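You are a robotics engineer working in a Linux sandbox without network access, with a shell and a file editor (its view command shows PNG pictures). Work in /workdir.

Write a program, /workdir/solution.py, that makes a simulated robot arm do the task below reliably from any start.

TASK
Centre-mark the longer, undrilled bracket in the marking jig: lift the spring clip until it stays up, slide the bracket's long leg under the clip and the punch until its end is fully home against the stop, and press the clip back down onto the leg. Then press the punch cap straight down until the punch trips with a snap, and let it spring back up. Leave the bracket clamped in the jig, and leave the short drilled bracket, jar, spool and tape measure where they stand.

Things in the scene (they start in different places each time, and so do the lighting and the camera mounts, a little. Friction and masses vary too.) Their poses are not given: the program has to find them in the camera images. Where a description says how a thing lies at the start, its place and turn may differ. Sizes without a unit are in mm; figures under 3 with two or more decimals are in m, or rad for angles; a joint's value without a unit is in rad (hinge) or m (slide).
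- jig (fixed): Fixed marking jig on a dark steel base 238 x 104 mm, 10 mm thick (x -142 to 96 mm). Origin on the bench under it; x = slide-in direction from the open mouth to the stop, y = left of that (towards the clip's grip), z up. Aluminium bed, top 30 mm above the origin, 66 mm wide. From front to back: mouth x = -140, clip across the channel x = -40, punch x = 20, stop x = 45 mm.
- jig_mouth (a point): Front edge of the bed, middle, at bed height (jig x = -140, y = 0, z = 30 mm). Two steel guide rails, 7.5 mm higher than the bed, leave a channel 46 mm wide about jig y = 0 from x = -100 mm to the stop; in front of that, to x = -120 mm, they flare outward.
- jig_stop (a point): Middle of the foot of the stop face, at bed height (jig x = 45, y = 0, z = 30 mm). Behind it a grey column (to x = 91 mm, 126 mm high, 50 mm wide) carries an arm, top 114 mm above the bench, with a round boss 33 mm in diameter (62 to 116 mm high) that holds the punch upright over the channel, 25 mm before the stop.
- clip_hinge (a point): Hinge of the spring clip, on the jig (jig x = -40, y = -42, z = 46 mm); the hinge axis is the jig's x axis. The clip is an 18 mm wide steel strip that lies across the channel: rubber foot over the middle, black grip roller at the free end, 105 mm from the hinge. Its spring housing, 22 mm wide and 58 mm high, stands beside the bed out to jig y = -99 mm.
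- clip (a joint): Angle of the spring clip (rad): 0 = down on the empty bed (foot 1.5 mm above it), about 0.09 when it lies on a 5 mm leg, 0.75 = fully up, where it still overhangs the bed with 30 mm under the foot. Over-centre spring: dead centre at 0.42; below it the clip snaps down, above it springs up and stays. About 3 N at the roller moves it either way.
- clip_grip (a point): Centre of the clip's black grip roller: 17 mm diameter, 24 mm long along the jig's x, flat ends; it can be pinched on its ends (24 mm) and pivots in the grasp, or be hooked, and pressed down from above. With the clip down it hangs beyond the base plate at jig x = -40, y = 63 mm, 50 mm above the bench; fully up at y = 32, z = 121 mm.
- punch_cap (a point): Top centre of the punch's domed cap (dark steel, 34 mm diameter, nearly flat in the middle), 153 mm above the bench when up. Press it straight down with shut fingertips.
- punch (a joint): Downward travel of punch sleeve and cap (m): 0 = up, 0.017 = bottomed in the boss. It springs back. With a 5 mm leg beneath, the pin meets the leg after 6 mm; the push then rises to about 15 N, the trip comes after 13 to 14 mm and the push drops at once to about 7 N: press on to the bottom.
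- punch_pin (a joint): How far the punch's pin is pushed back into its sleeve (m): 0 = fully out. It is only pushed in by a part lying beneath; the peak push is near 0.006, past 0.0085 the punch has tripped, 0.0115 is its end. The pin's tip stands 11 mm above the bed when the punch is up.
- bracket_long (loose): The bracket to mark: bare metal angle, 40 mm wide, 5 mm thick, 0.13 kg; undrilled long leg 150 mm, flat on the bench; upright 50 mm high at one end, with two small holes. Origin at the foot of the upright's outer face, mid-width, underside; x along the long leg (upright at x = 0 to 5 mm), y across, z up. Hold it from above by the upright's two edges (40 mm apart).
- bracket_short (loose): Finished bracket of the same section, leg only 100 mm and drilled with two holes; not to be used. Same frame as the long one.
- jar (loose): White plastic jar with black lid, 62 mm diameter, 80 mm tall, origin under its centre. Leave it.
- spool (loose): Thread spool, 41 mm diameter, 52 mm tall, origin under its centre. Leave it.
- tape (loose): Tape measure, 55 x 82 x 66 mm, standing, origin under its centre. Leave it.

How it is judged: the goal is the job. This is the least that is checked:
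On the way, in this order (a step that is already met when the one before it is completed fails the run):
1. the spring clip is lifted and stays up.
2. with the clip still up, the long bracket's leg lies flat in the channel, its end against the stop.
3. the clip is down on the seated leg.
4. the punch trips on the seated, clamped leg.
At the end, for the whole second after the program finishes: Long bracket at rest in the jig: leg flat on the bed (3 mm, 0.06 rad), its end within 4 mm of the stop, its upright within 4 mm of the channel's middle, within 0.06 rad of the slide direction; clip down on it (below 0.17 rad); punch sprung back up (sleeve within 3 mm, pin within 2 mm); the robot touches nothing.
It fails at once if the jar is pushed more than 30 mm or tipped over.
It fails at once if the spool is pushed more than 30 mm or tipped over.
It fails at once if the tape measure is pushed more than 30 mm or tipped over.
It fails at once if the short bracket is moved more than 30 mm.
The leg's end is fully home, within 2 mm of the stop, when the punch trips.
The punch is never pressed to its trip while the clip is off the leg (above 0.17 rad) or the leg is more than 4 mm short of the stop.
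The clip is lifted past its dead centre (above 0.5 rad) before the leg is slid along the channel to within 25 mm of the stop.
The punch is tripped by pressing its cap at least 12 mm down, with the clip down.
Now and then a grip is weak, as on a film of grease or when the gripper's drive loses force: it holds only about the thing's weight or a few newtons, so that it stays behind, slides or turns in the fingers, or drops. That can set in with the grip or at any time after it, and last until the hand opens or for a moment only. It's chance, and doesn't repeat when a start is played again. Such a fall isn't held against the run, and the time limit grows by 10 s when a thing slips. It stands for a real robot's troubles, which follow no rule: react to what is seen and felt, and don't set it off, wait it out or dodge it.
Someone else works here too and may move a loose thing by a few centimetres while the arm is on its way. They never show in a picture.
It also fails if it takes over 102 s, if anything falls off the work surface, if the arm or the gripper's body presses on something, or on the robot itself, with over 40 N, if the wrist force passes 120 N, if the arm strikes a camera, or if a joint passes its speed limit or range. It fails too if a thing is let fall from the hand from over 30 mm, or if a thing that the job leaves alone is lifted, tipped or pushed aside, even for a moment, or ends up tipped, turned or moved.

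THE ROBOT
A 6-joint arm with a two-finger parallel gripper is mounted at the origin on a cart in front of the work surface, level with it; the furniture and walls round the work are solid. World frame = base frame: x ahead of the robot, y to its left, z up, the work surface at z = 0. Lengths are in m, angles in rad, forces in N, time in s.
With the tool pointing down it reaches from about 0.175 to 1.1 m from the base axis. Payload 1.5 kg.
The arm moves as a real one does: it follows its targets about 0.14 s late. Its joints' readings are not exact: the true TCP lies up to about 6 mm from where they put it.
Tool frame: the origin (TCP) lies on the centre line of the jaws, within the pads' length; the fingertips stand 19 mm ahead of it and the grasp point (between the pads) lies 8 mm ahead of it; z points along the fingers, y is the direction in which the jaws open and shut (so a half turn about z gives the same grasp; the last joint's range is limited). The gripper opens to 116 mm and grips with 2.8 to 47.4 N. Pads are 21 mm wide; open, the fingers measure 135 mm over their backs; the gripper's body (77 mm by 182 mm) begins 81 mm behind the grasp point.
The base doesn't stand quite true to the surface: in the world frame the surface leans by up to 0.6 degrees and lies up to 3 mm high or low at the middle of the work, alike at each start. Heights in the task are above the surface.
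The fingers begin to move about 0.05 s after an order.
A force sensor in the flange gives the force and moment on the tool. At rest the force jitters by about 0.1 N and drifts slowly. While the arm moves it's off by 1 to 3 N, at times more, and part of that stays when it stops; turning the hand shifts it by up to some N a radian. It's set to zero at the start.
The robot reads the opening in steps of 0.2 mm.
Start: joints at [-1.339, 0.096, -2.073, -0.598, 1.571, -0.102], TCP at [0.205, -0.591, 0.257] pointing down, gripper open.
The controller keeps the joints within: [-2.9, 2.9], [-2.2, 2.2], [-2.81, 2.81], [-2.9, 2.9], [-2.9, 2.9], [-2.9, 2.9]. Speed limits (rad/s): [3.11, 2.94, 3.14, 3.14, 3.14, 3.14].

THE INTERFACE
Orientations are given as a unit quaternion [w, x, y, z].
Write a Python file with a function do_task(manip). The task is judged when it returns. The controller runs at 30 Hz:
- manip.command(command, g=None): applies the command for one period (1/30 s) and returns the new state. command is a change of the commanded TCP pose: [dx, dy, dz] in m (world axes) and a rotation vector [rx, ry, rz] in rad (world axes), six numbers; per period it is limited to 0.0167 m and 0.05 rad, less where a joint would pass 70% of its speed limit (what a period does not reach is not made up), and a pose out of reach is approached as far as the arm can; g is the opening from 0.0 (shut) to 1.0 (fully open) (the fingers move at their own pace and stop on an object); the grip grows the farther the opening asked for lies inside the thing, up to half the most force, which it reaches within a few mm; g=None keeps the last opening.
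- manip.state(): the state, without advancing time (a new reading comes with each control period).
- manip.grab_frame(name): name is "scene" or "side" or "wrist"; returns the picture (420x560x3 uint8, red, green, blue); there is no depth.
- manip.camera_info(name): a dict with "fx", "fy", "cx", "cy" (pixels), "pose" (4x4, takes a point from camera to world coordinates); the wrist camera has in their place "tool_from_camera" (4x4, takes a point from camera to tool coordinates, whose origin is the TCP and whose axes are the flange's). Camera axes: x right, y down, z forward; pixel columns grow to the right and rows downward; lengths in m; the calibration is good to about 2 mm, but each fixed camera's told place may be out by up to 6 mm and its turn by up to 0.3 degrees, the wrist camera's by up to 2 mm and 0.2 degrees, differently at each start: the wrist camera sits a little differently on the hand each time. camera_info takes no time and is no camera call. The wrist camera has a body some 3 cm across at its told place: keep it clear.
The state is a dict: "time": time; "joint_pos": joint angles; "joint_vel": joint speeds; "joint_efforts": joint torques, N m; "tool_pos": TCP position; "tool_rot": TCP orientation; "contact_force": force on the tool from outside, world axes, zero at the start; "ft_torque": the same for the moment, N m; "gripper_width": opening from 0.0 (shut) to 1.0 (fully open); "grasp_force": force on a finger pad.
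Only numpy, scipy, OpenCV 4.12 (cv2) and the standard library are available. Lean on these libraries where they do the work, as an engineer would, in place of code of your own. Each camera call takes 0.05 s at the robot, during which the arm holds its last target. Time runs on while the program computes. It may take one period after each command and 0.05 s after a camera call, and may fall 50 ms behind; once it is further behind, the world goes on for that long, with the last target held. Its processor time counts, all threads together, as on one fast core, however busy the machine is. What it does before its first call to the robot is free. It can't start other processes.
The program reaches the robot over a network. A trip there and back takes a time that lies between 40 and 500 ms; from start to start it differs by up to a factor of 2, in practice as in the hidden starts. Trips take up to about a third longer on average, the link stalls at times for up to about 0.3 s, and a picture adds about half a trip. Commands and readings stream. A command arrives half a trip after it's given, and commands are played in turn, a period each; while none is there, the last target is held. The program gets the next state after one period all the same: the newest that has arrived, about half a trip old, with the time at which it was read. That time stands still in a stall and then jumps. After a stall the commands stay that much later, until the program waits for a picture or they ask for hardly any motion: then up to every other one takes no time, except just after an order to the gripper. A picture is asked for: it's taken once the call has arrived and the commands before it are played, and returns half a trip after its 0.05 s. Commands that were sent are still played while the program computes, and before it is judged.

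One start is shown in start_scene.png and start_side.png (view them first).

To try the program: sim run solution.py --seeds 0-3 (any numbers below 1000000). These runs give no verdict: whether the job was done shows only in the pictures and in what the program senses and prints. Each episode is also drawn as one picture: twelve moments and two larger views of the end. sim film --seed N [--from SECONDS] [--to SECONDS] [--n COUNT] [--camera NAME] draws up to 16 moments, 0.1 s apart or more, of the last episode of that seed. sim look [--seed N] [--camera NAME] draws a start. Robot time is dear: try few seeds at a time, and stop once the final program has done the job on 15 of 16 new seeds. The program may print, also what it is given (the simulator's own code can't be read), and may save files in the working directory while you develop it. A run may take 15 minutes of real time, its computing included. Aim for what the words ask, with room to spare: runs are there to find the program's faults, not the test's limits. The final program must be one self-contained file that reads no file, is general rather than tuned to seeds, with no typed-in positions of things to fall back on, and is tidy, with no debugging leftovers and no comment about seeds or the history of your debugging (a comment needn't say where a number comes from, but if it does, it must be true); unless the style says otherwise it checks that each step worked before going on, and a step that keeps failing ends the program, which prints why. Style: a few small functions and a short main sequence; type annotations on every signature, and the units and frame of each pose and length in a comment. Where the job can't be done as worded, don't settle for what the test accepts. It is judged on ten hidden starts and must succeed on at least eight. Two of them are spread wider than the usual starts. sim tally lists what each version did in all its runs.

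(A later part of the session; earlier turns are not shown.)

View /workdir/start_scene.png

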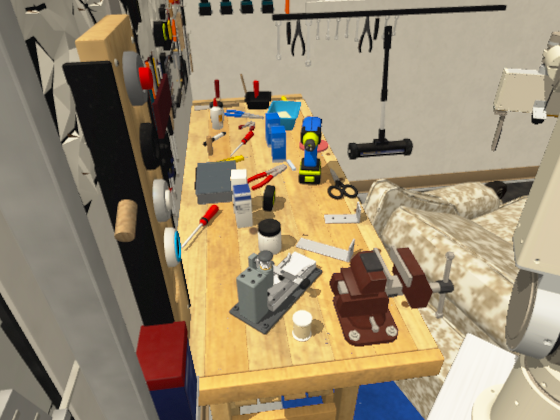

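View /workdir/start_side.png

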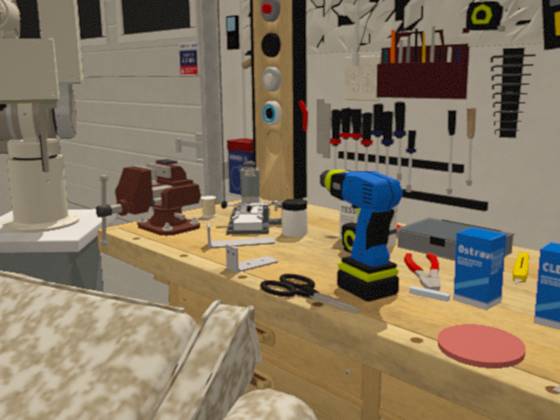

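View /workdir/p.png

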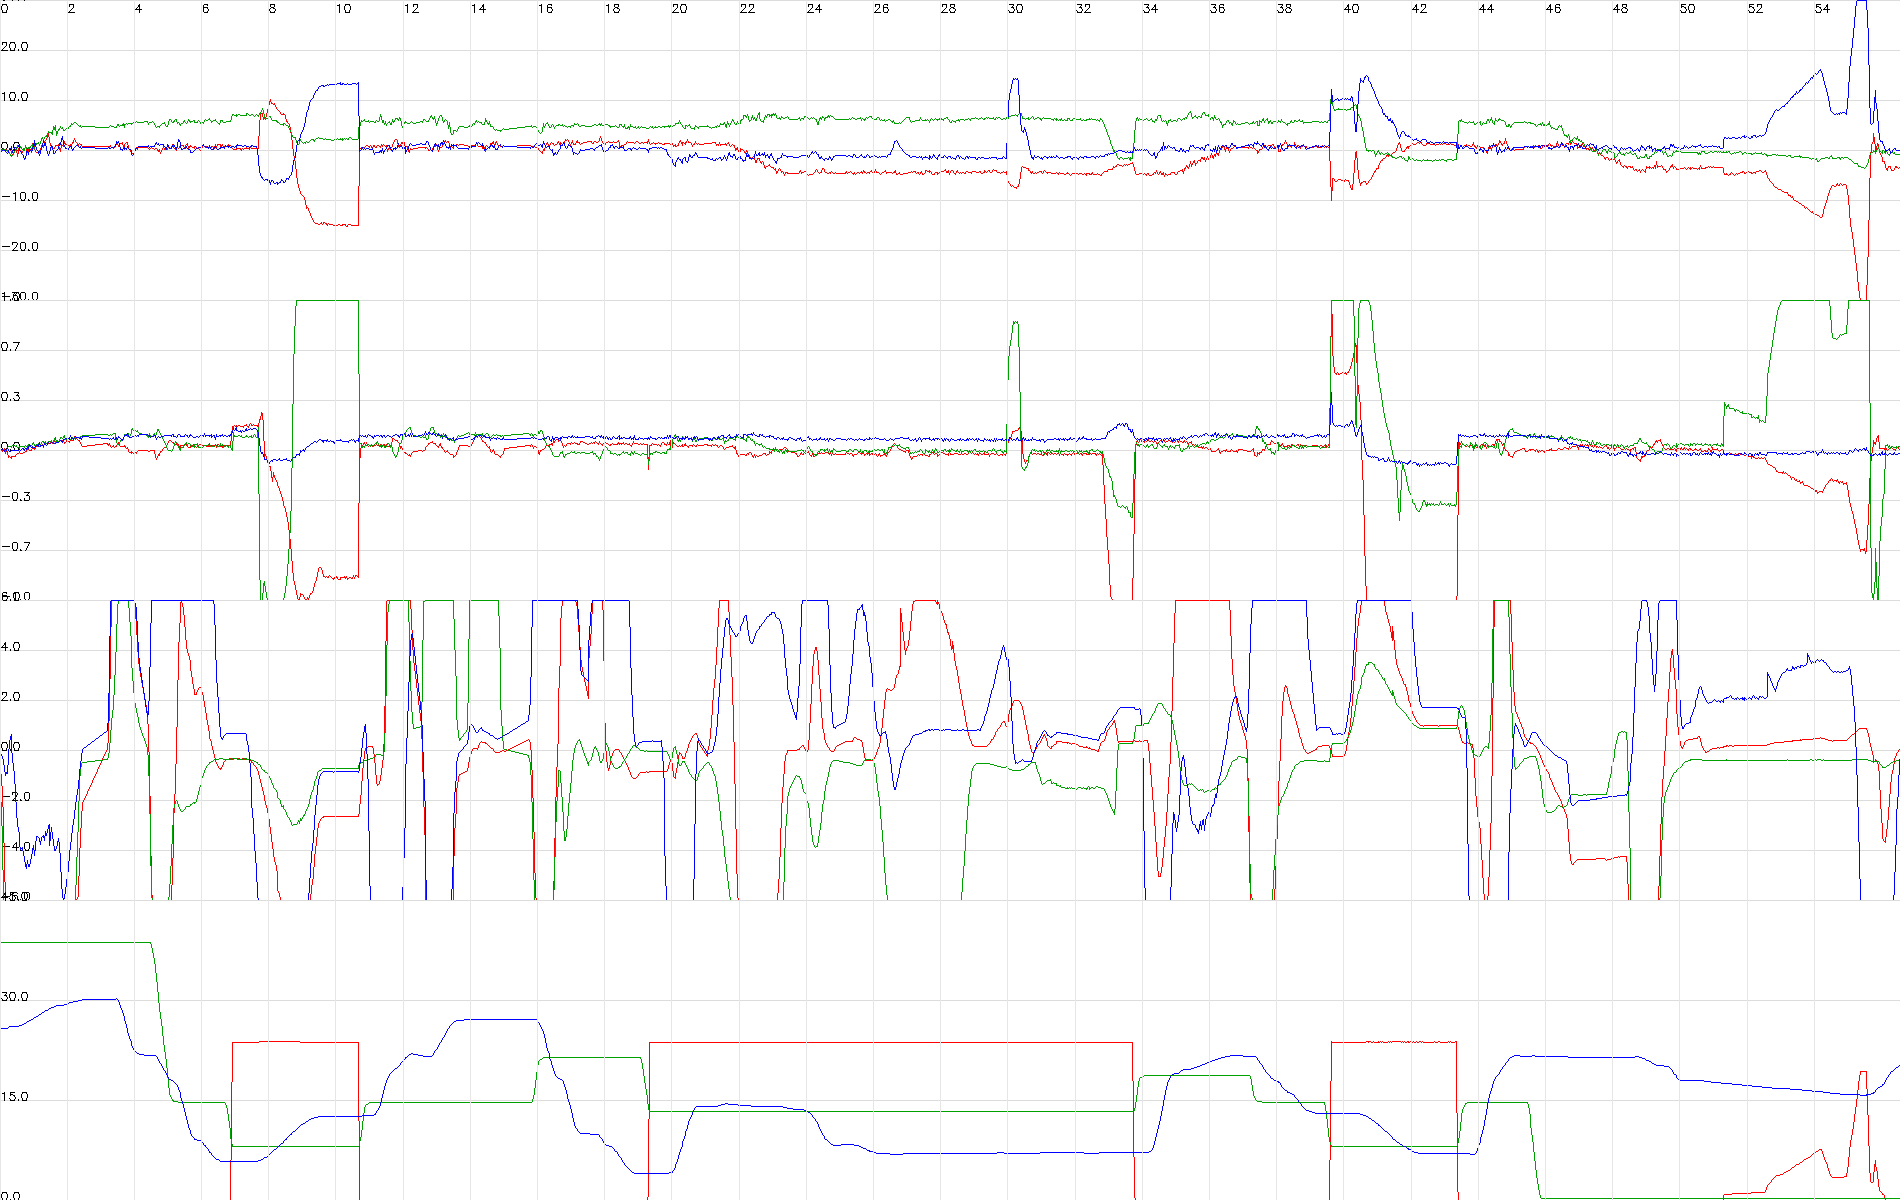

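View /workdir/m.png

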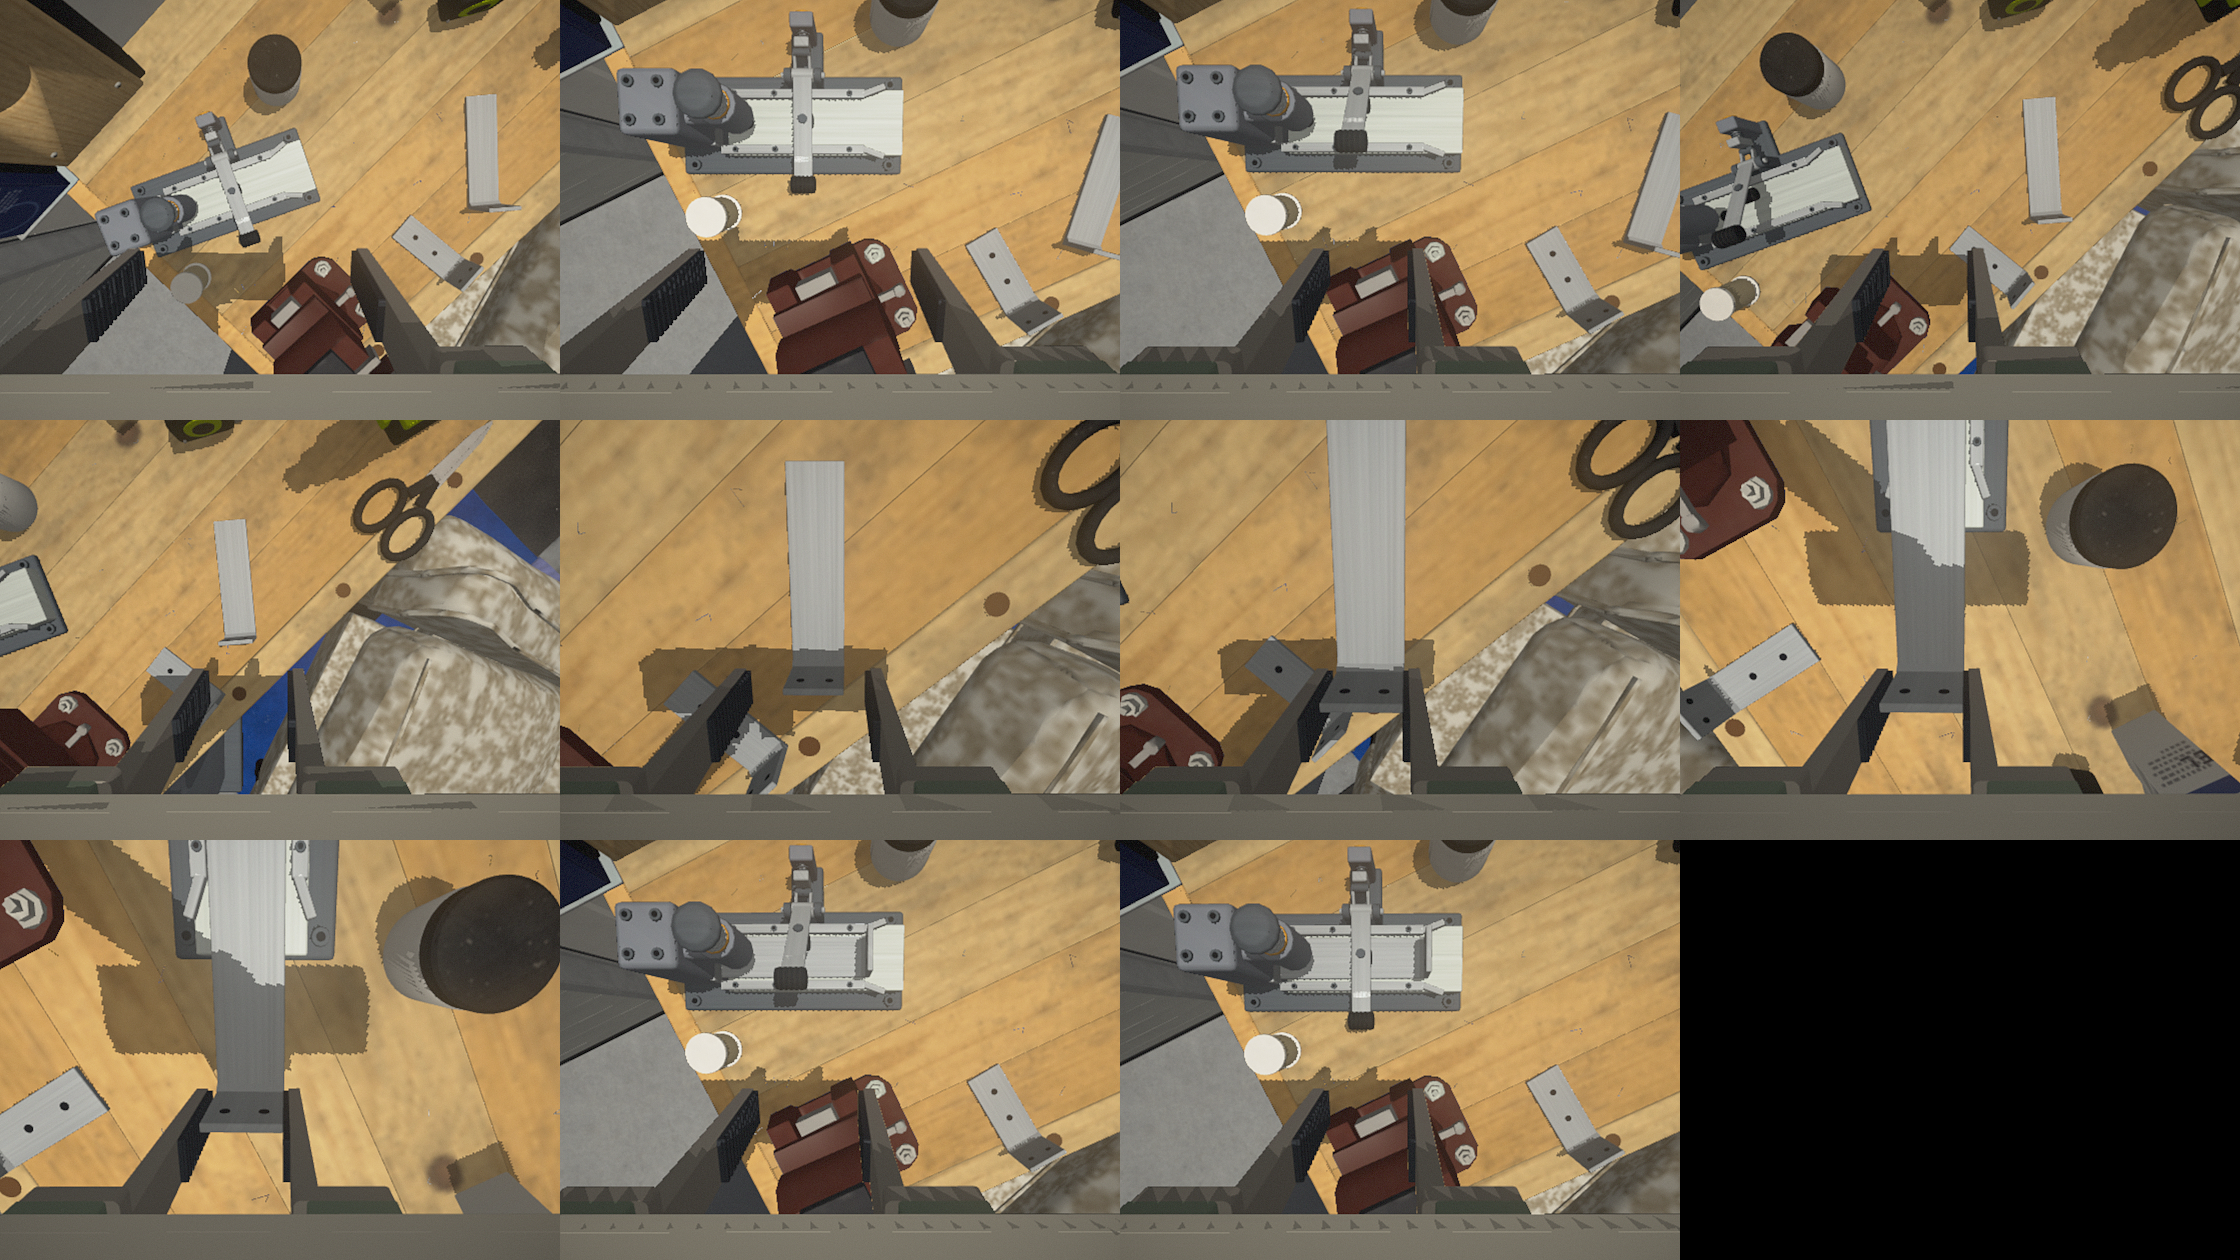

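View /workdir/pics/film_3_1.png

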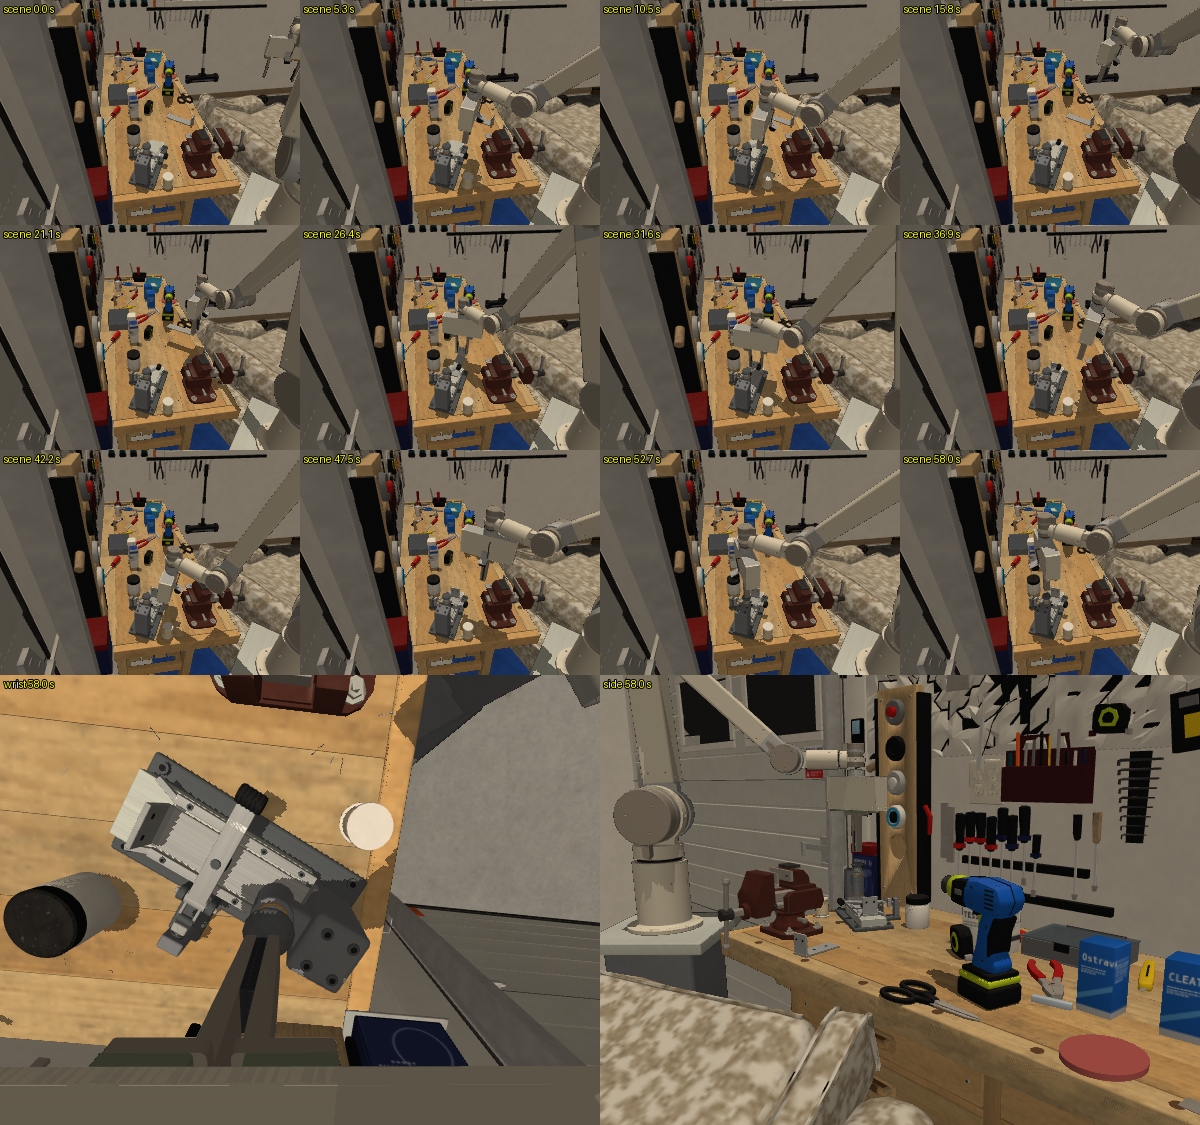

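```bash
cd /workdir; cat > tr.py <<'E'
from dev import *
import sys
fr,log=load(int(sys.argv[1])); a,b,st=float(sys.argv[2]),float(sys.argv[3]),int(sys.argv[4])
for w,tp,s in log[::st]:
    if a<=s['time']<=b: print('%.2f'%s['time'],w[-28:].rjust(28),tp*1000,s['tool_pos']*1000,s['contact_force'].round(1),s['ft_torque'],'%.1f %.1f'%(s['gripper_width']*116,s['grasp_force']))
E
python3 tr.py 1 25 34.2 3;  python3 tr.py 1 50 56 4; python3 tr.py 1 6.6 10 5
cat > t5.py <<'E'
from dev import *
fr,log=load(1);V=[mk(f) for f in fr]
J=fit_jig(V[1],pose(.506,.082,0,1.911)).pose
for i in (0,1,2,3,7,8,9,10):
    f=fit_jig(V[i],J,(.02,.02,.02,.2,.02,.02));print(i,show(f.pose),f.support)
print(show(fit(V[5],BRACKET,pose(.493,-.292,.004,.08),ON_BENCH).pose))
J=fit_jig(V[10],J).pose
cv2.imwrite('m.png',np.vstack([draw(V[10],[(JIG,J),(BRACKET,J@in_channel(.045,0))],5)[200:1100,200:1900],draw(V[10],[],5)[200:1100,200:1900]]))
E
python3 t5.py
```

View /workdir/m.png

```text
25.19      insert/move/follow/step [ 580.06 -129.53   81.25] [ 580.4  -130.04   82.56] [-4.4  6.1 -1.3] [-0.02 -0.01  0.06] 39.7 23.7
25.29      insert/move/follow/step [ 580.08 -129.52   80.2 ] [ 580.41 -130.04   82.57] [-4.4  6.3 -1.2] [-0.03  0.01  0.07] 39.7 23.7
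25.39      insert/move/follow/step [ 580.11 -129.51   78.51] [ 580.54 -130.08   82.64] [-4.9  6.3 -1. ] [-0.04 -0.01  0.07] 39.7 23.7
25.50      insert/move/follow/step [ 580.15 -129.5    76.44] [ 580.62 -130.11   81.74] [-4.7  6.1 -1.5] [-0.03  0.    0.07] 39.7 23.7
25.60      insert/move/follow/step [ 580.19 -129.49   74.24] [ 580.59 -130.09   79.94] [-4.6  6.4 -1.1] [-0.03  0.    0.07] 39.7 23.7
25.70      insert/move/follow/step [ 580.23 -129.48   72.17] [ 580.2  -129.96   77.57] [-4.   6.2 -1.4] [-0.02 -0.02  0.06] 39.7 23.7
25.78      insert/move/follow/step [ 580.27 -129.47   70.48] [ 579.83 -129.85   75.53] [-4.6  6.4 -1.2] [-0.02 -0.    0.08] 39.7 23.7
25.89      insert/move/follow/step [ 580.29 -129.46   69.43] [ 579.86 -129.85   73.28] [-4.5  6.6 -1.4] [-0.03 -0.01  0.08] 39.7 23.7
25.99      insert/move/follow/step [ 580.27 -129.42   69.21] [ 579.88 -129.85   71.48] [-4.6  6.2 -1.1] [-0.02  0.    0.07] 39.7 23.7
26.10      insert/move/follow/step [ 580.04 -128.75   69.21] [ 579.87 -129.87   70.16] [-4.4  6.1 -1.4] [-0.03 -0.    0.08] 39.7 23.7
26.19      insert/move/follow/step [ 579.54 -127.34   69.21] [ 579.91 -129.83   69.77] [-4.8  6.  -1.5] [-0.04 -0.    0.07] 39.7 23.7
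26.30      insert/move/follow/step [ 578.8  -125.25   69.21] [ 580.26 -129.16   69.9 ] [-4.6  6.  -1.3] [-0.03 -0.02  0.07] 39.7 23.7
26.39      insert/move/follow/step [ 577.85 -122.53   69.21] [ 580.26 -128.12   69.77] [-4.6  5.9 -1.5] [-0.05 -0.02  0.06] 39.7 23.7
26.49      insert/move/follow/step [ 576.69 -119.25   69.21] [ 579.08 -126.12   68.83] [-4.5  5.9 -0.9] [-0.    0.01  0.08] 39.7 23.7
26.59      insert/move/follow/step [ 575.36 -115.46   69.21] [ 577.84 -123.56   67.81] [-4.5  6.   0.8] [0.04 0.02 0.07] 39.7 23.7
26.69      insert/move/follow/step [ 573.86 -111.23   69.21] [ 576.83 -120.7    67.81] [-4.8  5.3  1.8] [0.03 0.03 0.08] 39.7 23.7
26.80      insert/move/follow/step [ 572.24 -106.62   69.21] [ 575.56 -116.95   68.62] [-4.8  5.3  0.5] [0.   0.03 0.08] 39.7 23.7
26.80      insert/move/follow/step [ 570.5  -101.69   69.21] [ 575.56 -116.95   68.62] [-4.8  5.3  0.5] [0.   0.03 0.08] 39.7 23.7
26.98      insert/move/follow/step [568.67 -96.49  69.21] [ 572.73 -109.28   69.32] [-4.7  6.5 -0.9] [-0.    0.02  0.08] 39.7 23.7
27.10      insert/move/follow/step [566.77 -91.1   69.21] [ 571.72 -106.21   69.54] [-4.6  5.6 -1.5] [-0.04 -0.02  0.06] 39.7 23.7
27.20      insert/move/follow/step [564.82 -85.56  69.21] [ 570.75 -102.72   69.78] [-4.3  5.7 -1.4] [-0.04 -0.02  0.06] 39.7 23.7
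27.30      insert/move/follow/step [562.83 -79.94  69.21] [568.99 -97.81  69.83] [-4.6  6.  -1.5] [-0.04 -0.01  0.06] 39.7 23.7
27.39      insert/move/follow/step [560.85 -74.3   69.21] [567.19 -92.82  69.86] [-4.7  6.5 -1.4] [-0.03  0.    0.07] 39.7 23.7
27.49      insert/move/follow/step [558.87 -68.7   69.21] [565.31 -87.26  69.94] [-4.8  5.9 -1.5] [-0.02 -0.02  0.08] 39.7 23.7
27.59      insert/move/follow/step [556.94 -63.21  69.21] [563.39 -81.68  69.99] [-4.3  6.1 -1.5] [-0.03 -0.01  0.08] 39.7 23.7
27.68      insert/move/follow/step [555.06 -57.87  69.21] [561.76 -77.01  70.  ] [-4.1  5.6 -1.1] [-0.03 -0.01  0.07] 39.7 23.7
27.79      insert/move/follow/step [553.25 -52.76  69.21] [559.47 -70.49  70.  ] [-4.8  6.  -0.9] [-0.02 -0.01  0.08] 39.7 23.7
27.90      insert/move/follow/step [551.55 -47.92  69.21] [557.38 -64.55  70.01] [-4.4  6.  -1.8] [-0.03 -0.01  0.07] 39.7 23.7
28.00      insert/move/follow/step [549.97 -43.43  69.21] [555.5  -59.2   70.01] [-4.5  5.7 -1.3] [-0.02 -0.02  0.07] 39.7 23.7
28.10      insert/move/follow/step [548.53 -39.35  69.21] [553.68 -54.07  70.  ] [-4.   6.3 -1.2] [-0.02  0.    0.07] 39.7 23.7
28.20      insert/move/follow/step [547.25 -35.72  69.21] [551.97 -49.21  70.01] [-4.5  6.5 -1.6] [-0.03 -0.01  0.07] 39.7 23.7
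28.29      insert/move/follow/step [546.15 -32.62  69.21] [550.49 -45.04  70.01] [-4.2  5.6 -1.3] [-0.03 -0.01  0.06] 39.7 23.7
28.35      insert/move/follow/step [545.27 -30.1   69.21] [549.61 -42.56  70.  ] [-4.1  5.9 -1.5] [-0.03  0.    0.07] 39.7 23.7
28.49      insert/move/follow/step [544.61 -28.23  69.21] [547.7  -37.13  70.01] [-4.1  5.8 -1.1] [-0.03  0.    0.07] 39.7 23.7
28.59      insert/move/follow/step [544.2  -27.06  69.21] [546.56 -33.92  69.99] [-4.6  6.  -1.2] [-0.03  0.    0.08] 39.7 23.7
28.70      insert/move/follow/step [544.05 -26.66  69.21] [545.55 -31.07  69.99] [-4.6  5.9 -1.9] [-0.03 -0.    0.06] 39.7 23.7
28.79 insert/feel/settle/hold/step [544.05 -26.66  69.21] [544.9  -29.24  69.99] [-4.2  6.2 -1.3] [-0.03 -0.    0.07] 39.7 23.7
28.88 insert/feel/settle/hold/step [544.05 -26.66  69.21] [544.46 -28.    69.99] [-4.5  6.  -1.4] [-0.02 -0.02  0.07] 39.7 23.7
29.00        insert/feel/hold/step [544.05 -26.66  69.21] [544.21 -27.28  69.99] [-4.3  6.3 -1.5] [-0.03  0.    0.06] 39.7 23.7
29.10        insert/feel/hold/step [544.05 -26.66  69.21] [544.21 -27.2   70.02] [-4.5  6.3 -1.8] [-0.02 -0.01  0.06] 39.7 23.7
29.19             insert/feel/step [544.05 -26.66  69.21] [544.2  -27.19  70.  ] [-4.3  6.3 -1.8] [-0.03 -0.01  0.06] 39.7 23.7
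29.29             insert/feel/step [544.05 -26.66  68.81] [544.2  -27.19  70.01] [-4.5  6.1 -1.6] [-0.02 -0.01  0.07] 39.7 23.7
29.38             insert/feel/step [544.05 -26.66  68.41] [544.21 -27.19  70.02] [-4.3  6.2 -1.6] [-0.03 -0.01  0.07] 39.7 23.7
29.48             insert/feel/step [544.05 -26.66  68.01] [544.37 -27.22  70.14] [-4.4  6.3 -1.7] [-0.03 -0.    0.06] 39.7 23.7
29.59             insert/feel/step [544.05 -26.66  67.61] [544.6  -27.27  70.31] [-4.1  6.1 -1.6] [-0.03  0.    0.08] 39.7 23.7
29.70             insert/feel/step [544.05 -26.66  67.21] [544.85 -27.31  70.5 ] [-4.4  6.3 -1.8] [-0.03 -0.    0.06] 39.7 23.7
29.80             insert/feel/step [544.05 -26.66  66.81] [545.08 -27.34  70.69] [-4.6  6.1 -1.7] [-0.03 -0.01  0.06] 39.7 23.7
29.90             insert/feel/step [544.05 -26.66  66.41] [545.18 -27.35  70.45] [-4.4  6.2 -1.6] [-0.03 -0.    0.06] 39.7 23.7
29.98             insert/feel/step [544.05 -26.66  66.01] [544.98 -27.32  69.53] [-5.8  7.   4.2] [0.1  0.36 0.06] 39.7 23.6
30.09 insert/feel/move/follow/step [544.05 -26.66  67.69] [545.75 -27.45  69.49] [-7.3  6.8 12.7] [0.09 0.76 0.08] 39.7 23.6
30.20      insert/move/follow/step [544.05 -26.66  69.75] [546.02 -27.5   69.49] [-7.5  6.9 14.1] [0.12 0.84 0.07] 39.7 23.6
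30.29 insert/feel/settle/hold/step [544.05 -26.66  70.  ] [546.02 -27.5   69.48] [-7.4  6.6 14.4] [0.13 0.85 0.08] 39.7 23.6
30.40 insert/feel/settle/hold/step [544.05 -26.66  70.  ] [545.88 -27.45  69.6 ] [-3.6  7.3  3.9] [ 0.12 -0.11  0.05] 39.7 23.7
30.50      insert/feel/settle/step [544.05 -26.66  70.  ] [545.37 -27.39  69.56] [-3.5  6.3  4.5] [-0.06 -0.14  0.07] 39.7 23.7
30.60      insert/feel/settle/step [544.05 -26.66  70.  ] [544.59 -27.26  69.53] [-3.7  6.4  1.6] [-0.07 -0.08  0.07] 39.7 23.7
30.69        insert/feel/hold/step [544.05 -26.66  70.  ] [544.02 -27.17  69.56] [-4.6  6.5 -1.4] [-0.02 -0.01  0.06] 39.7 23.7
30.79        insert/feel/hold/step [544.05 -26.66  70.  ] [544.   -27.16  69.93] [-4.7  6.2 -1.2] [-0.02  0.    0.07] 39.7 23.7
30.89             insert/feel/step [543.94 -26.35  70.  ] [544.11 -27.18  70.33] [-4.5  6.5 -1.3] [-0.02 -0.01  0.07] 39.7 23.7
30.99             insert/feel/step [543.78 -25.87  70.  ] [544.18 -27.19  70.6 ] [-4.4  6.  -1.5] [-0.02 -0.01  0.07] 39.7 23.7
31.09             insert/feel/step [543.61 -25.4   70.  ] [544.23 -26.76  70.79] [-4.1  6.4 -1.3] [-0.02 -0.03  0.05] 39.7 23.7
31.19             insert/feel/step [543.44 -24.93  70.  ] [543.64 -26.16  70.58] [-4.4  6.3 -1.7] [-0.02 -0.    0.07] 39.7 23.7
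31.29             insert/feel/step [543.28 -24.46  70.  ] [543.35 -25.7   70.52] [-4.7  6.1 -1.3] [-0.03 -0.01  0.07] 39.7 23.7
31.39             insert/feel/step [543.11 -23.99  70.  ] [543.35 -25.33  70.63] [-4.7  6.2 -1.4] [-0.03 -0.01  0.08] 39.7 23.7
31.49             insert/feel/step [542.95 -23.52  70.  ] [543.28 -24.95  70.69] [-4.9  6.  -1.6] [-0.02 -0.01  0.08] 39.7 23.7
31.59             insert/feel/step [542.78 -23.04  70.  ] [543.1  -24.53  70.68] [-4.7  6.2 -1.5] [-0.03 -0.    0.07] 39.7 23.7
31.69             insert/feel/step [542.61 -22.57  70.  ] [542.92 -24.07  70.67] [-5.   6.1 -1.6] [-0.03 -0.01  0.06] 39.7 23.7
31.78             insert/feel/step [542.45 -22.1   70.  ] [542.73 -23.66  70.63] [-4.6  6.3 -1.4] [-0.03 -0.01  0.07] 39.7 23.7
31.90             insert/feel/step [542.28 -21.63  70.  ] [542.52 -23.13  70.61] [-4.8  5.9 -1.7] [-0.03 -0.01  0.07] 39.7 23.7
32.00             insert/feel/step [542.11 -21.16  70.  ] [542.33 -22.66  70.59] [-4.7  6.1 -1.4] [-0.03 -0.02  0.08] 39.7 23.7
32.10             insert/feel/step [541.95 -20.69  70.  ] [542.11 -22.18  70.55] [-4.8  6.1 -1.8] [-0.02 -0.02  0.07] 39.7 23.7
32.19             insert/feel/step [541.78 -20.22  70.  ] [541.93 -21.74  70.52] [-4.7  6.  -1.4] [-0.02 -0.    0.08] 39.7 23.7
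32.29             insert/feel/step [541.62 -19.74  70.  ] [541.73 -21.27  70.5 ] [-4.6  5.9 -1.3] [-0.02 -0.01  0.07] 39.7 23.7
32.40             insert/feel/step [541.45 -19.27  70.  ] [541.5  -20.75  70.47] [-4.7  6.  -1.6] [-0.03 -0.02  0.07] 39.7 23.7
32.49             insert/feel/step [541.28 -18.8   70.  ] [541.32 -20.32  70.45] [-4.9  6.4 -1.4] [-0.03  0.    0.08] 39.7 23.7
32.59             insert/feel/step [541.12 -18.33  70.  ] [541.12 -19.83  70.42] [-4.9  6.  -1.8] [-0.03 -0.01  0.08] 39.7 23.7
32.69             insert/feel/step [540.95 -17.86  70.  ] [540.91 -19.36  70.39] [-4.9  5.8 -1.4] [-0.03 -0.    0.07] 39.7 23.7
32.79             insert/feel/step [540.78 -17.39  70.  ] [541.09 -18.94  70.65] [-5.   6.2 -1.3] [-0.03 -0.02  0.08] 39.7 23.7
32.89             insert/feel/step [540.62 -16.91  70.  ] [541.09 -18.59  70.79] [-4.3  4.5 -0.9] [-0.41 -0.1   0.08] 39.7 23.7
32.98             insert/feel/step [540.45 -16.44  70.  ] [541.26 -18.42  71.03] [-4.   2.9 -0.7] [-0.69 -0.13  0.12] 39.7 23.7
33.10             insert/feel/step [540.29 -15.97  70.  ] [541.29 -18.33  71.22] [-3.9  0.8 -0.7] [-1.19 -0.21  0.14] 39.7 23.7
33.19 insert/feel/move/follow/step [540.32 -16.07  70.  ] [541.36 -18.2   71.41] [-3.2 -0.4 -0.6] [-1.43 -0.31  0.15] 39.7 23.7
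33.30 insert/feel/move/follow/step [541.11 -18.32  70.  ] [541.43 -18.09  71.63] [-2.8 -1.7 -0.2] [-1.72 -0.38  0.17] 39.7 23.7
33.40             insert/hold/step [541.11 -18.32  70.  ] [541.47 -18.07  71.71] [-3.3 -1.8 -0.3] [-1.72 -0.37  0.18] 39.7 23.7
33.49             insert/hold/step [541.11 -18.32  70.  ] [541.47 -18.06  71.71] [-3.  -1.8 -0.4] [-1.72 -0.39  0.18] 39.7 23.7
33.59             insert/hold/step [541.11 -18.32  70.  ] [541.47 -18.06  71.7 ] [-2.9 -1.5 -0.4] [-1.69 -0.42  0.14] 39.7 23.7
33.69             insert/jaws/step [541.11 -18.32  70.  ] [541.47 -18.07  71.71] [-2.8 -1.6 -0.6] [-1.68 -0.45  0.12] 39.7 23.7
33.80             insert/jaws/step [541.11 -18.32  70.  ] [541.47 -17.39  71.62] [-4.6  5.6 -0.1] [0.01 0.03 0.08] 42.4 0.0
33.89             insert/jaws/step [541.11 -18.32  70.  ] [541.47 -17.35  71.63] [-4.9  6.  -0.1] [0.05 0.04 0.07] 52.3 0.0
33.99 insert/rise/move/follow/step [541.11 -18.32  70.8 ] [541.47 -17.36  71.63] [-4.6  5.9  0.2] [0.05 0.03 0.08] 55.6 0.0
34.08 insert/rise/move/follow/step [541.11 -18.32  81.45] [541.48 -17.28  71.63] [-4.9  6.1 -0.1] [0.06 0.02 0.08] 55.9 0.0
34.19 insert/rise/move/follow/step [541.11 -18.32 101.23] [541.35 -17.26  71.71] [-4.7  6.  -0.3] [0.07 0.02 0.08] 56.1 0.0
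50.02            punch/settle/step [498.51 100.1  178.12] [498.74  99.41 179.73] [-3.7 -0.3  0.2] [ 0.    0.04 -0.02] 0.5 0.0
50.14              punch/hold/step [498.51 100.1  178.12] [498.77  99.59 179.06] [-3.5 -0.5  0.9] [ 0.02  0.03 -0.03] 0.5 0.0
50.27              punch/hold/step [498.51 100.1  178.12] [498.93  99.7  179.2 ] [-3.6 -0.5  0.6] [ 0.01  0.03 -0.03] 0.5 0.0
50.41                   punch/step [498.51 100.1  177.62] [498.95  99.72 179.21] [-3.7 -0.5  0.7] [-0.    0.04 -0.02] 0.5 0.0
50.55                   punch/step [498.51 100.1  176.95] [499.06  99.73 179.31] [-3.7 -0.9  0.9] [-0.    0.04 -0.04] 0.5 0.0
50.68                   punch/step [498.51 100.1  176.29] [498.61  99.7  178.59] [-3.7 -0.3  0.5] [-0.01  0.03 -0.03] 0.5 0.0
50.82                   punch/step [498.51 100.1  175.62] [498.43  99.68 177.51] [-3.4 -0.7  0.6] [-0.01  0.04 -0.03] 0.5 0.0
50.94                   punch/step [498.51 100.1  174.95] [498.54  99.69 176.87] [-3.4 -0.3  0.8] [-0.02  0.02 -0.03] 0.5 0.0
51.08                   punch/step [498.51 100.1  174.29] [498.58  99.68 176.23] [-3.6 -0.3  0.7] [ 0.    0.03 -0.03] 0.5 0.0
51.22                   punch/step [498.51 100.1  173.62] [498.59  99.69 175.54] [-3.4 -0.4  0.3] [-0.    0.02 -0.03] 0.5 0.0
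51.33                   punch/step [498.51 100.1  172.95] [498.66  99.69 175.03] [-4.9 -0.5  2.5] [-0.03  0.32 -0.03] 0.5 0.9
51.47                   punch/step [498.51 100.1  172.29] [498.67  99.69 174.42] [-5.  -0.3  2.2] [-0.01  0.28 -0.03] 0.5 0.9
51.62                   punch/step [498.51 100.1  171.62] [498.67  99.7  173.64] [-5.1 -0.5  2.5] [-0.04  0.27 -0.04] 0.5 0.9
51.74                   punch/step [498.51 100.1  170.95] [498.67  99.69 172.99] [-4.7 -0.6  2.5] [-0.03  0.26 -0.04] 0.5 1.0
51.87                   punch/step [498.51 100.1  170.29] [498.68  99.69 172.38] [-4.4 -0.9  2.6] [-0.03  0.24 -0.03] 0.5 1.0
52.01                   punch/step [498.51 100.1  169.62] [498.68  99.69 171.69] [-4.7 -0.8  2.7] [-0.04  0.23 -0.03] 0.5 1.0
52.14                   punch/step [498.51 100.1  168.95] [498.68  99.69 171.03] [-4.5 -0.7  2.8] [-0.05  0.22 -0.04] 0.5 1.1
52.27                   punch/step [498.51 100.1  168.29] [498.69  99.69 170.38] [-4.3 -0.8  2.5] [-0.05  0.22 -0.03] 0.5 1.1
52.40                   punch/step [498.51 100.1  167.62] [498.7   99.69 169.77] [-4.2 -0.7  2.9] [-0.06  0.19 -0.02] 0.5 1.1
52.55                   punch/step [498.51 100.1  166.95] [498.69  99.69 169.  ] [-4.1 -0.9  3.3] [-0.06  0.19 -0.03] 0.5 1.3
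52.62                   punch/step [498.51 100.1  166.29] [498.73  99.69 168.73] [-5.6 -1.   5.2] [-0.09  0.49 -0.02] 0.5 2.2
52.62                   punch/step [498.51 100.1  165.62] [498.73  99.69 168.73] [-5.6 -1.   5.2] [-0.09  0.49 -0.02] 0.5 2.2
52.94                   punch/step [498.51 100.1  164.95] [498.81  99.7  167.73] [-7.9 -1.2  7.9] [-0.15  0.94 -0.02] 0.5 3.7
53.08                   punch/step [498.51 100.1  164.29] [498.82  99.69 167.37] [-8.4 -1.   8.8] [-0.15  1.03 -0.02] 0.5 4.0
53.19                   punch/step [498.51 100.1  163.62] [498.83  99.71 166.89] [-8.5 -1.3  9.3] [-0.16  1.13 -0.02] 0.5 4.3
53.34                   punch/step [498.51 100.1  162.95] [498.86  99.7  166.2 ] [-9.4 -1.5 10.7] [-0.18  1.29 -0.02] 0.5 4.8
53.48                   punch/step [498.51 100.1  162.29] [498.88  99.69 165.54] [-10.3  -1.2  11.7] [-0.2   1.45 -0.02] 0.5 5.3
53.60                   punch/step [498.51 100.1  161.62] [498.89  99.7  165.  ] [-10.7  -1.4  11.9] [-0.22  1.56 -0.02] 0.5 5.7
53.74                   punch/step [498.51 100.1  160.95] [498.92  99.7  164.35] [-11.8  -1.4  13.1] [-0.24  1.73 -0.02] 0.5 6.1
53.78                   punch/step [498.51 100.1  160.29] [498.93  99.7  164.17] [-11.7  -1.5  13.3] [-0.24  1.76 -0.01] 0.5 6.3
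54.02                   punch/step [498.51 100.1  159.62] [498.97  99.7  163.1 ] [-12.7  -1.8  15.1] [-0.26  2.02 -0.01] 0.5 7.1
54.15                   punch/step [498.51 100.1  158.95] [498.97  99.71 162.48] [-13.3  -2.1  15.8] [-0.27  2.16 -0.02] 0.5 7.5
54.27                   punch/step [498.51 100.1  158.29] [498.96  99.7  161.85] [-12.3  -1.6  14.2] [-0.26  1.93 -0.01] 0.5 6.7
54.42                   punch/step [498.51 100.1  157.62] [498.9   99.69 160.96] [-9.  -1.6 10.4] [-0.22  1.23 -0.02] 0.5 4.6
54.55                   punch/step [498.51 100.1  156.95] [498.86  99.69 160.09] [-7.2 -1.7  7.5] [-0.2   0.76 -0.02] 0.5 3.4
54.67                   punch/step [498.51 100.1  156.29] [498.87  99.69 159.41] [-6.6 -1.4  7.1] [-0.2   0.75 -0.02] 0.5 3.4
54.81                   punch/step [498.51 100.1  155.62] [498.88  99.68 158.75] [-7.  -1.6  7.3] [-0.22  0.76 -0.03] 0.5 3.4
54.94                   punch/step [498.51 100.1  154.95] [498.88  99.68 158.1 ] [-6.9 -1.5  7.3] [-0.22  0.78 -0.02] 0.5 3.5
55.08       punch/move/follow/step [498.51 100.1  154.56] [499.06  99.69 157.75] [-14.6  -1.9  18. ] [-0.36  2.42 -0.  ] 0.5 8.7
55.22       punch/move/follow/step [498.51 100.1  156.96] [499.22  99.71 157.63] [-21.9  -2.6  28. ] [-0.51  4.02  0.01] 0.5 13.5
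55.34       punch/move/follow/step [498.51 100.1  161.9 ] [499.36  99.73 157.52] [-28.8  -3.4  37.6] [-0.64  5.58  0.01] 0.5 18.3
55.48       punch/move/follow/step [498.51 100.1  168.61] [499.38  99.72 157.5 ] [-30.4  -3.7  39.8] [-0.66  5.91  0.01] 0.5 19.3
55.62       punch/move/follow/step [498.51 100.1  176.3 ] [499.14  99.7  157.7 ] [-18.7  -2.4  22.6] [-0.45  3.33 -0.01] 0.5 10.8
55.75       punch/move/follow/step [498.51 100.1  184.19] [498.24  99.65 160.22] [ 1.6 -0.3  5.4] [ 0.04 -1.2  -0.03] 0.5 2.8
55.88       punch/move/follow/step [498.51 100.1  191.49] [498.01  99.64 166.7 ] [1.3 0.1 7.5] [ 0.09 -1.12 -0.04] 0.5 3.9
6.72 et_clip/swing_clip/jaws/step [458.21  21.85  57.77] [457.8   21.46  58.38] [0.9 5.4 0.9] [0.03 0.02 0.1 ] 43.4 0.0
6.87 et_clip/swing_clip/jaws/step [458.21  21.85  57.77] [457.86  21.46  58.43] [0.8 5.7 0.4] [0.03 0.02 0.09] 28.7 0.0
7.05 et_clip/swing_clip/jaws/step [458.21  21.85  57.77] [457.86  21.49  58.44] [0.3 6.7 0.5] [0.16 0.09 0.13] 23.9 23.7
7.22 et_clip/swing_clip/jaws/step [458.21  21.85  57.77] [457.87  21.49  58.44] [0.4 6.9 0.8] [0.16 0.09 0.13] 23.9 23.7
7.38 _clip/swing_clip/follow/step [458.23  21.85  58.3 ] [457.86  21.49  58.44] [0.3 7.1 0.8] [0.15 0.09 0.13] 23.9 23.7
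7.56 _clip/swing_clip/follow/step [458.4   21.91  61.32] [457.86  21.49  58.44] [0.4 6.8 0.7] [0.17 0.09 0.14] 23.9 23.7
7.72 _clip/swing_clip/follow/step [458.89  22.09  66.57] [457.83  21.51  58.93] [ 5.1  7.4 -4. ] [ 0.2  -0.73  0.05] 23.9 23.7
7.88 _clip/swing_clip/follow/step [459.93  22.46  73.51] [458.01  21.63  63.26] [ 6.3  6.6 -6. ] [-0.05 -0.88 -0.06] 23.9 23.7
8.05 _clip/swing_clip/follow/step [461.72  23.09  81.56] [458.5   21.94  69.56] [10.1  6.7 -6.8] [-0.11 -1.73 -0.08] 23.9 23.7
8.22 _clip/swing_clip/follow/step [464.33  24.01  90.15] [459.65  22.39  77.26] [ 8.3  5.9 -6.6] [-0.21 -1.34 -0.07] 23.9 23.7
8.37 _clip/swing_clip/follow/step [467.74  25.22  98.69] [461.14  22.98  84.07] [ 7.2  5.2 -5.9] [-0.3  -1.18 -0.07] 23.9 23.7
8.55 _clip/swing_clip/follow/step [471.72  26.62 106.66] [463.83  24.    93.04] [ 5.6  4.9 -5.6] [-0.45 -0.81 -0.07] 23.9 23.7
8.71 _clip/swing_clip/follow/step [475.92  28.11 113.62] [466.78  25.11 100.53] [ 1.4  2.7 -3.8] [-0.77  0.06 -0.06] 23.9 23.7
8.89 _clip/swing_clip/follow/step [479.89  29.52 119.25] [471.27  26.68 109.24] [-7.3  1.2  1.9] [-1.02  1.73 -0.03] 23.9 23.7
9.05 _clip/swing_clip/follow/step [483.1   30.65 123.28] [475.02  28.02 115.25] [-9.4  1.6  5. ] [-0.99  2.24 -0.01] 23.9 23.7
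9.22 _clip/swing_clip/follow/step [485.03  31.33 125.52] [478.56  29.27 120.1 ] [-12.5   1.6   9.3] [-0.98  2.78  0.03] 23.9 23.7
9.39 /swing_clip/settle/hold/step [485.37  31.45 125.9 ] [481.42  30.27 123.58] [-14.7   2.1  11.5] [-0.88  3.09  0.06] 23.9 23.7
9.56 _clip/swing_clip/settle/step [485.37  31.45 125.9 ] [482.64  30.69 124.96] [-14.6   2.3  12.9] [-0.79  3.15  0.06] 23.9 23.7
9.72 _clip/swing_clip/settle/step [485.37  31.45 125.9 ] [482.71  30.72 125.04] [-14.7   2.1  13. ] [-0.84  3.16  0.06] 23.9 23.7
9.87 _clip/swing_clip/settle/step [485.37  31.45 125.9 ] [482.71  30.72 125.03] [-15.    2.   13.1] [-0.85  3.19  0.05] 23.9 23.7
0 [506.64  81.45   0.35 109.53  -0.17  -0.65] 0.927710843373494
1 [504.71  80.72  -0.46 109.49  -0.01  -0.93] 0.7123287671232876
2 [504.88  80.85  -0.24 109.38   0.06  -0.99] 0.730593607305936
3 [504.65  82.72  -1.34 109.45   0.87   0.07] 1.0
7 [505.48  78.75  -0.42 109.48   0.33   0.02] 0.7894736842105263
8 [505.89  78.65  -0.28 109.44   0.42  -0.01] 0.7894736842105263
9 [505.71  80.76   0.26 109.4    0.1   -1.04] 0.7136363636363636
10 [505.18  81.26   0.13 109.52  -0.05  -0.96] 0.7214611872146118
[ 491.6  -293.19    4.96    4.78   -0.01   -0.03]
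```

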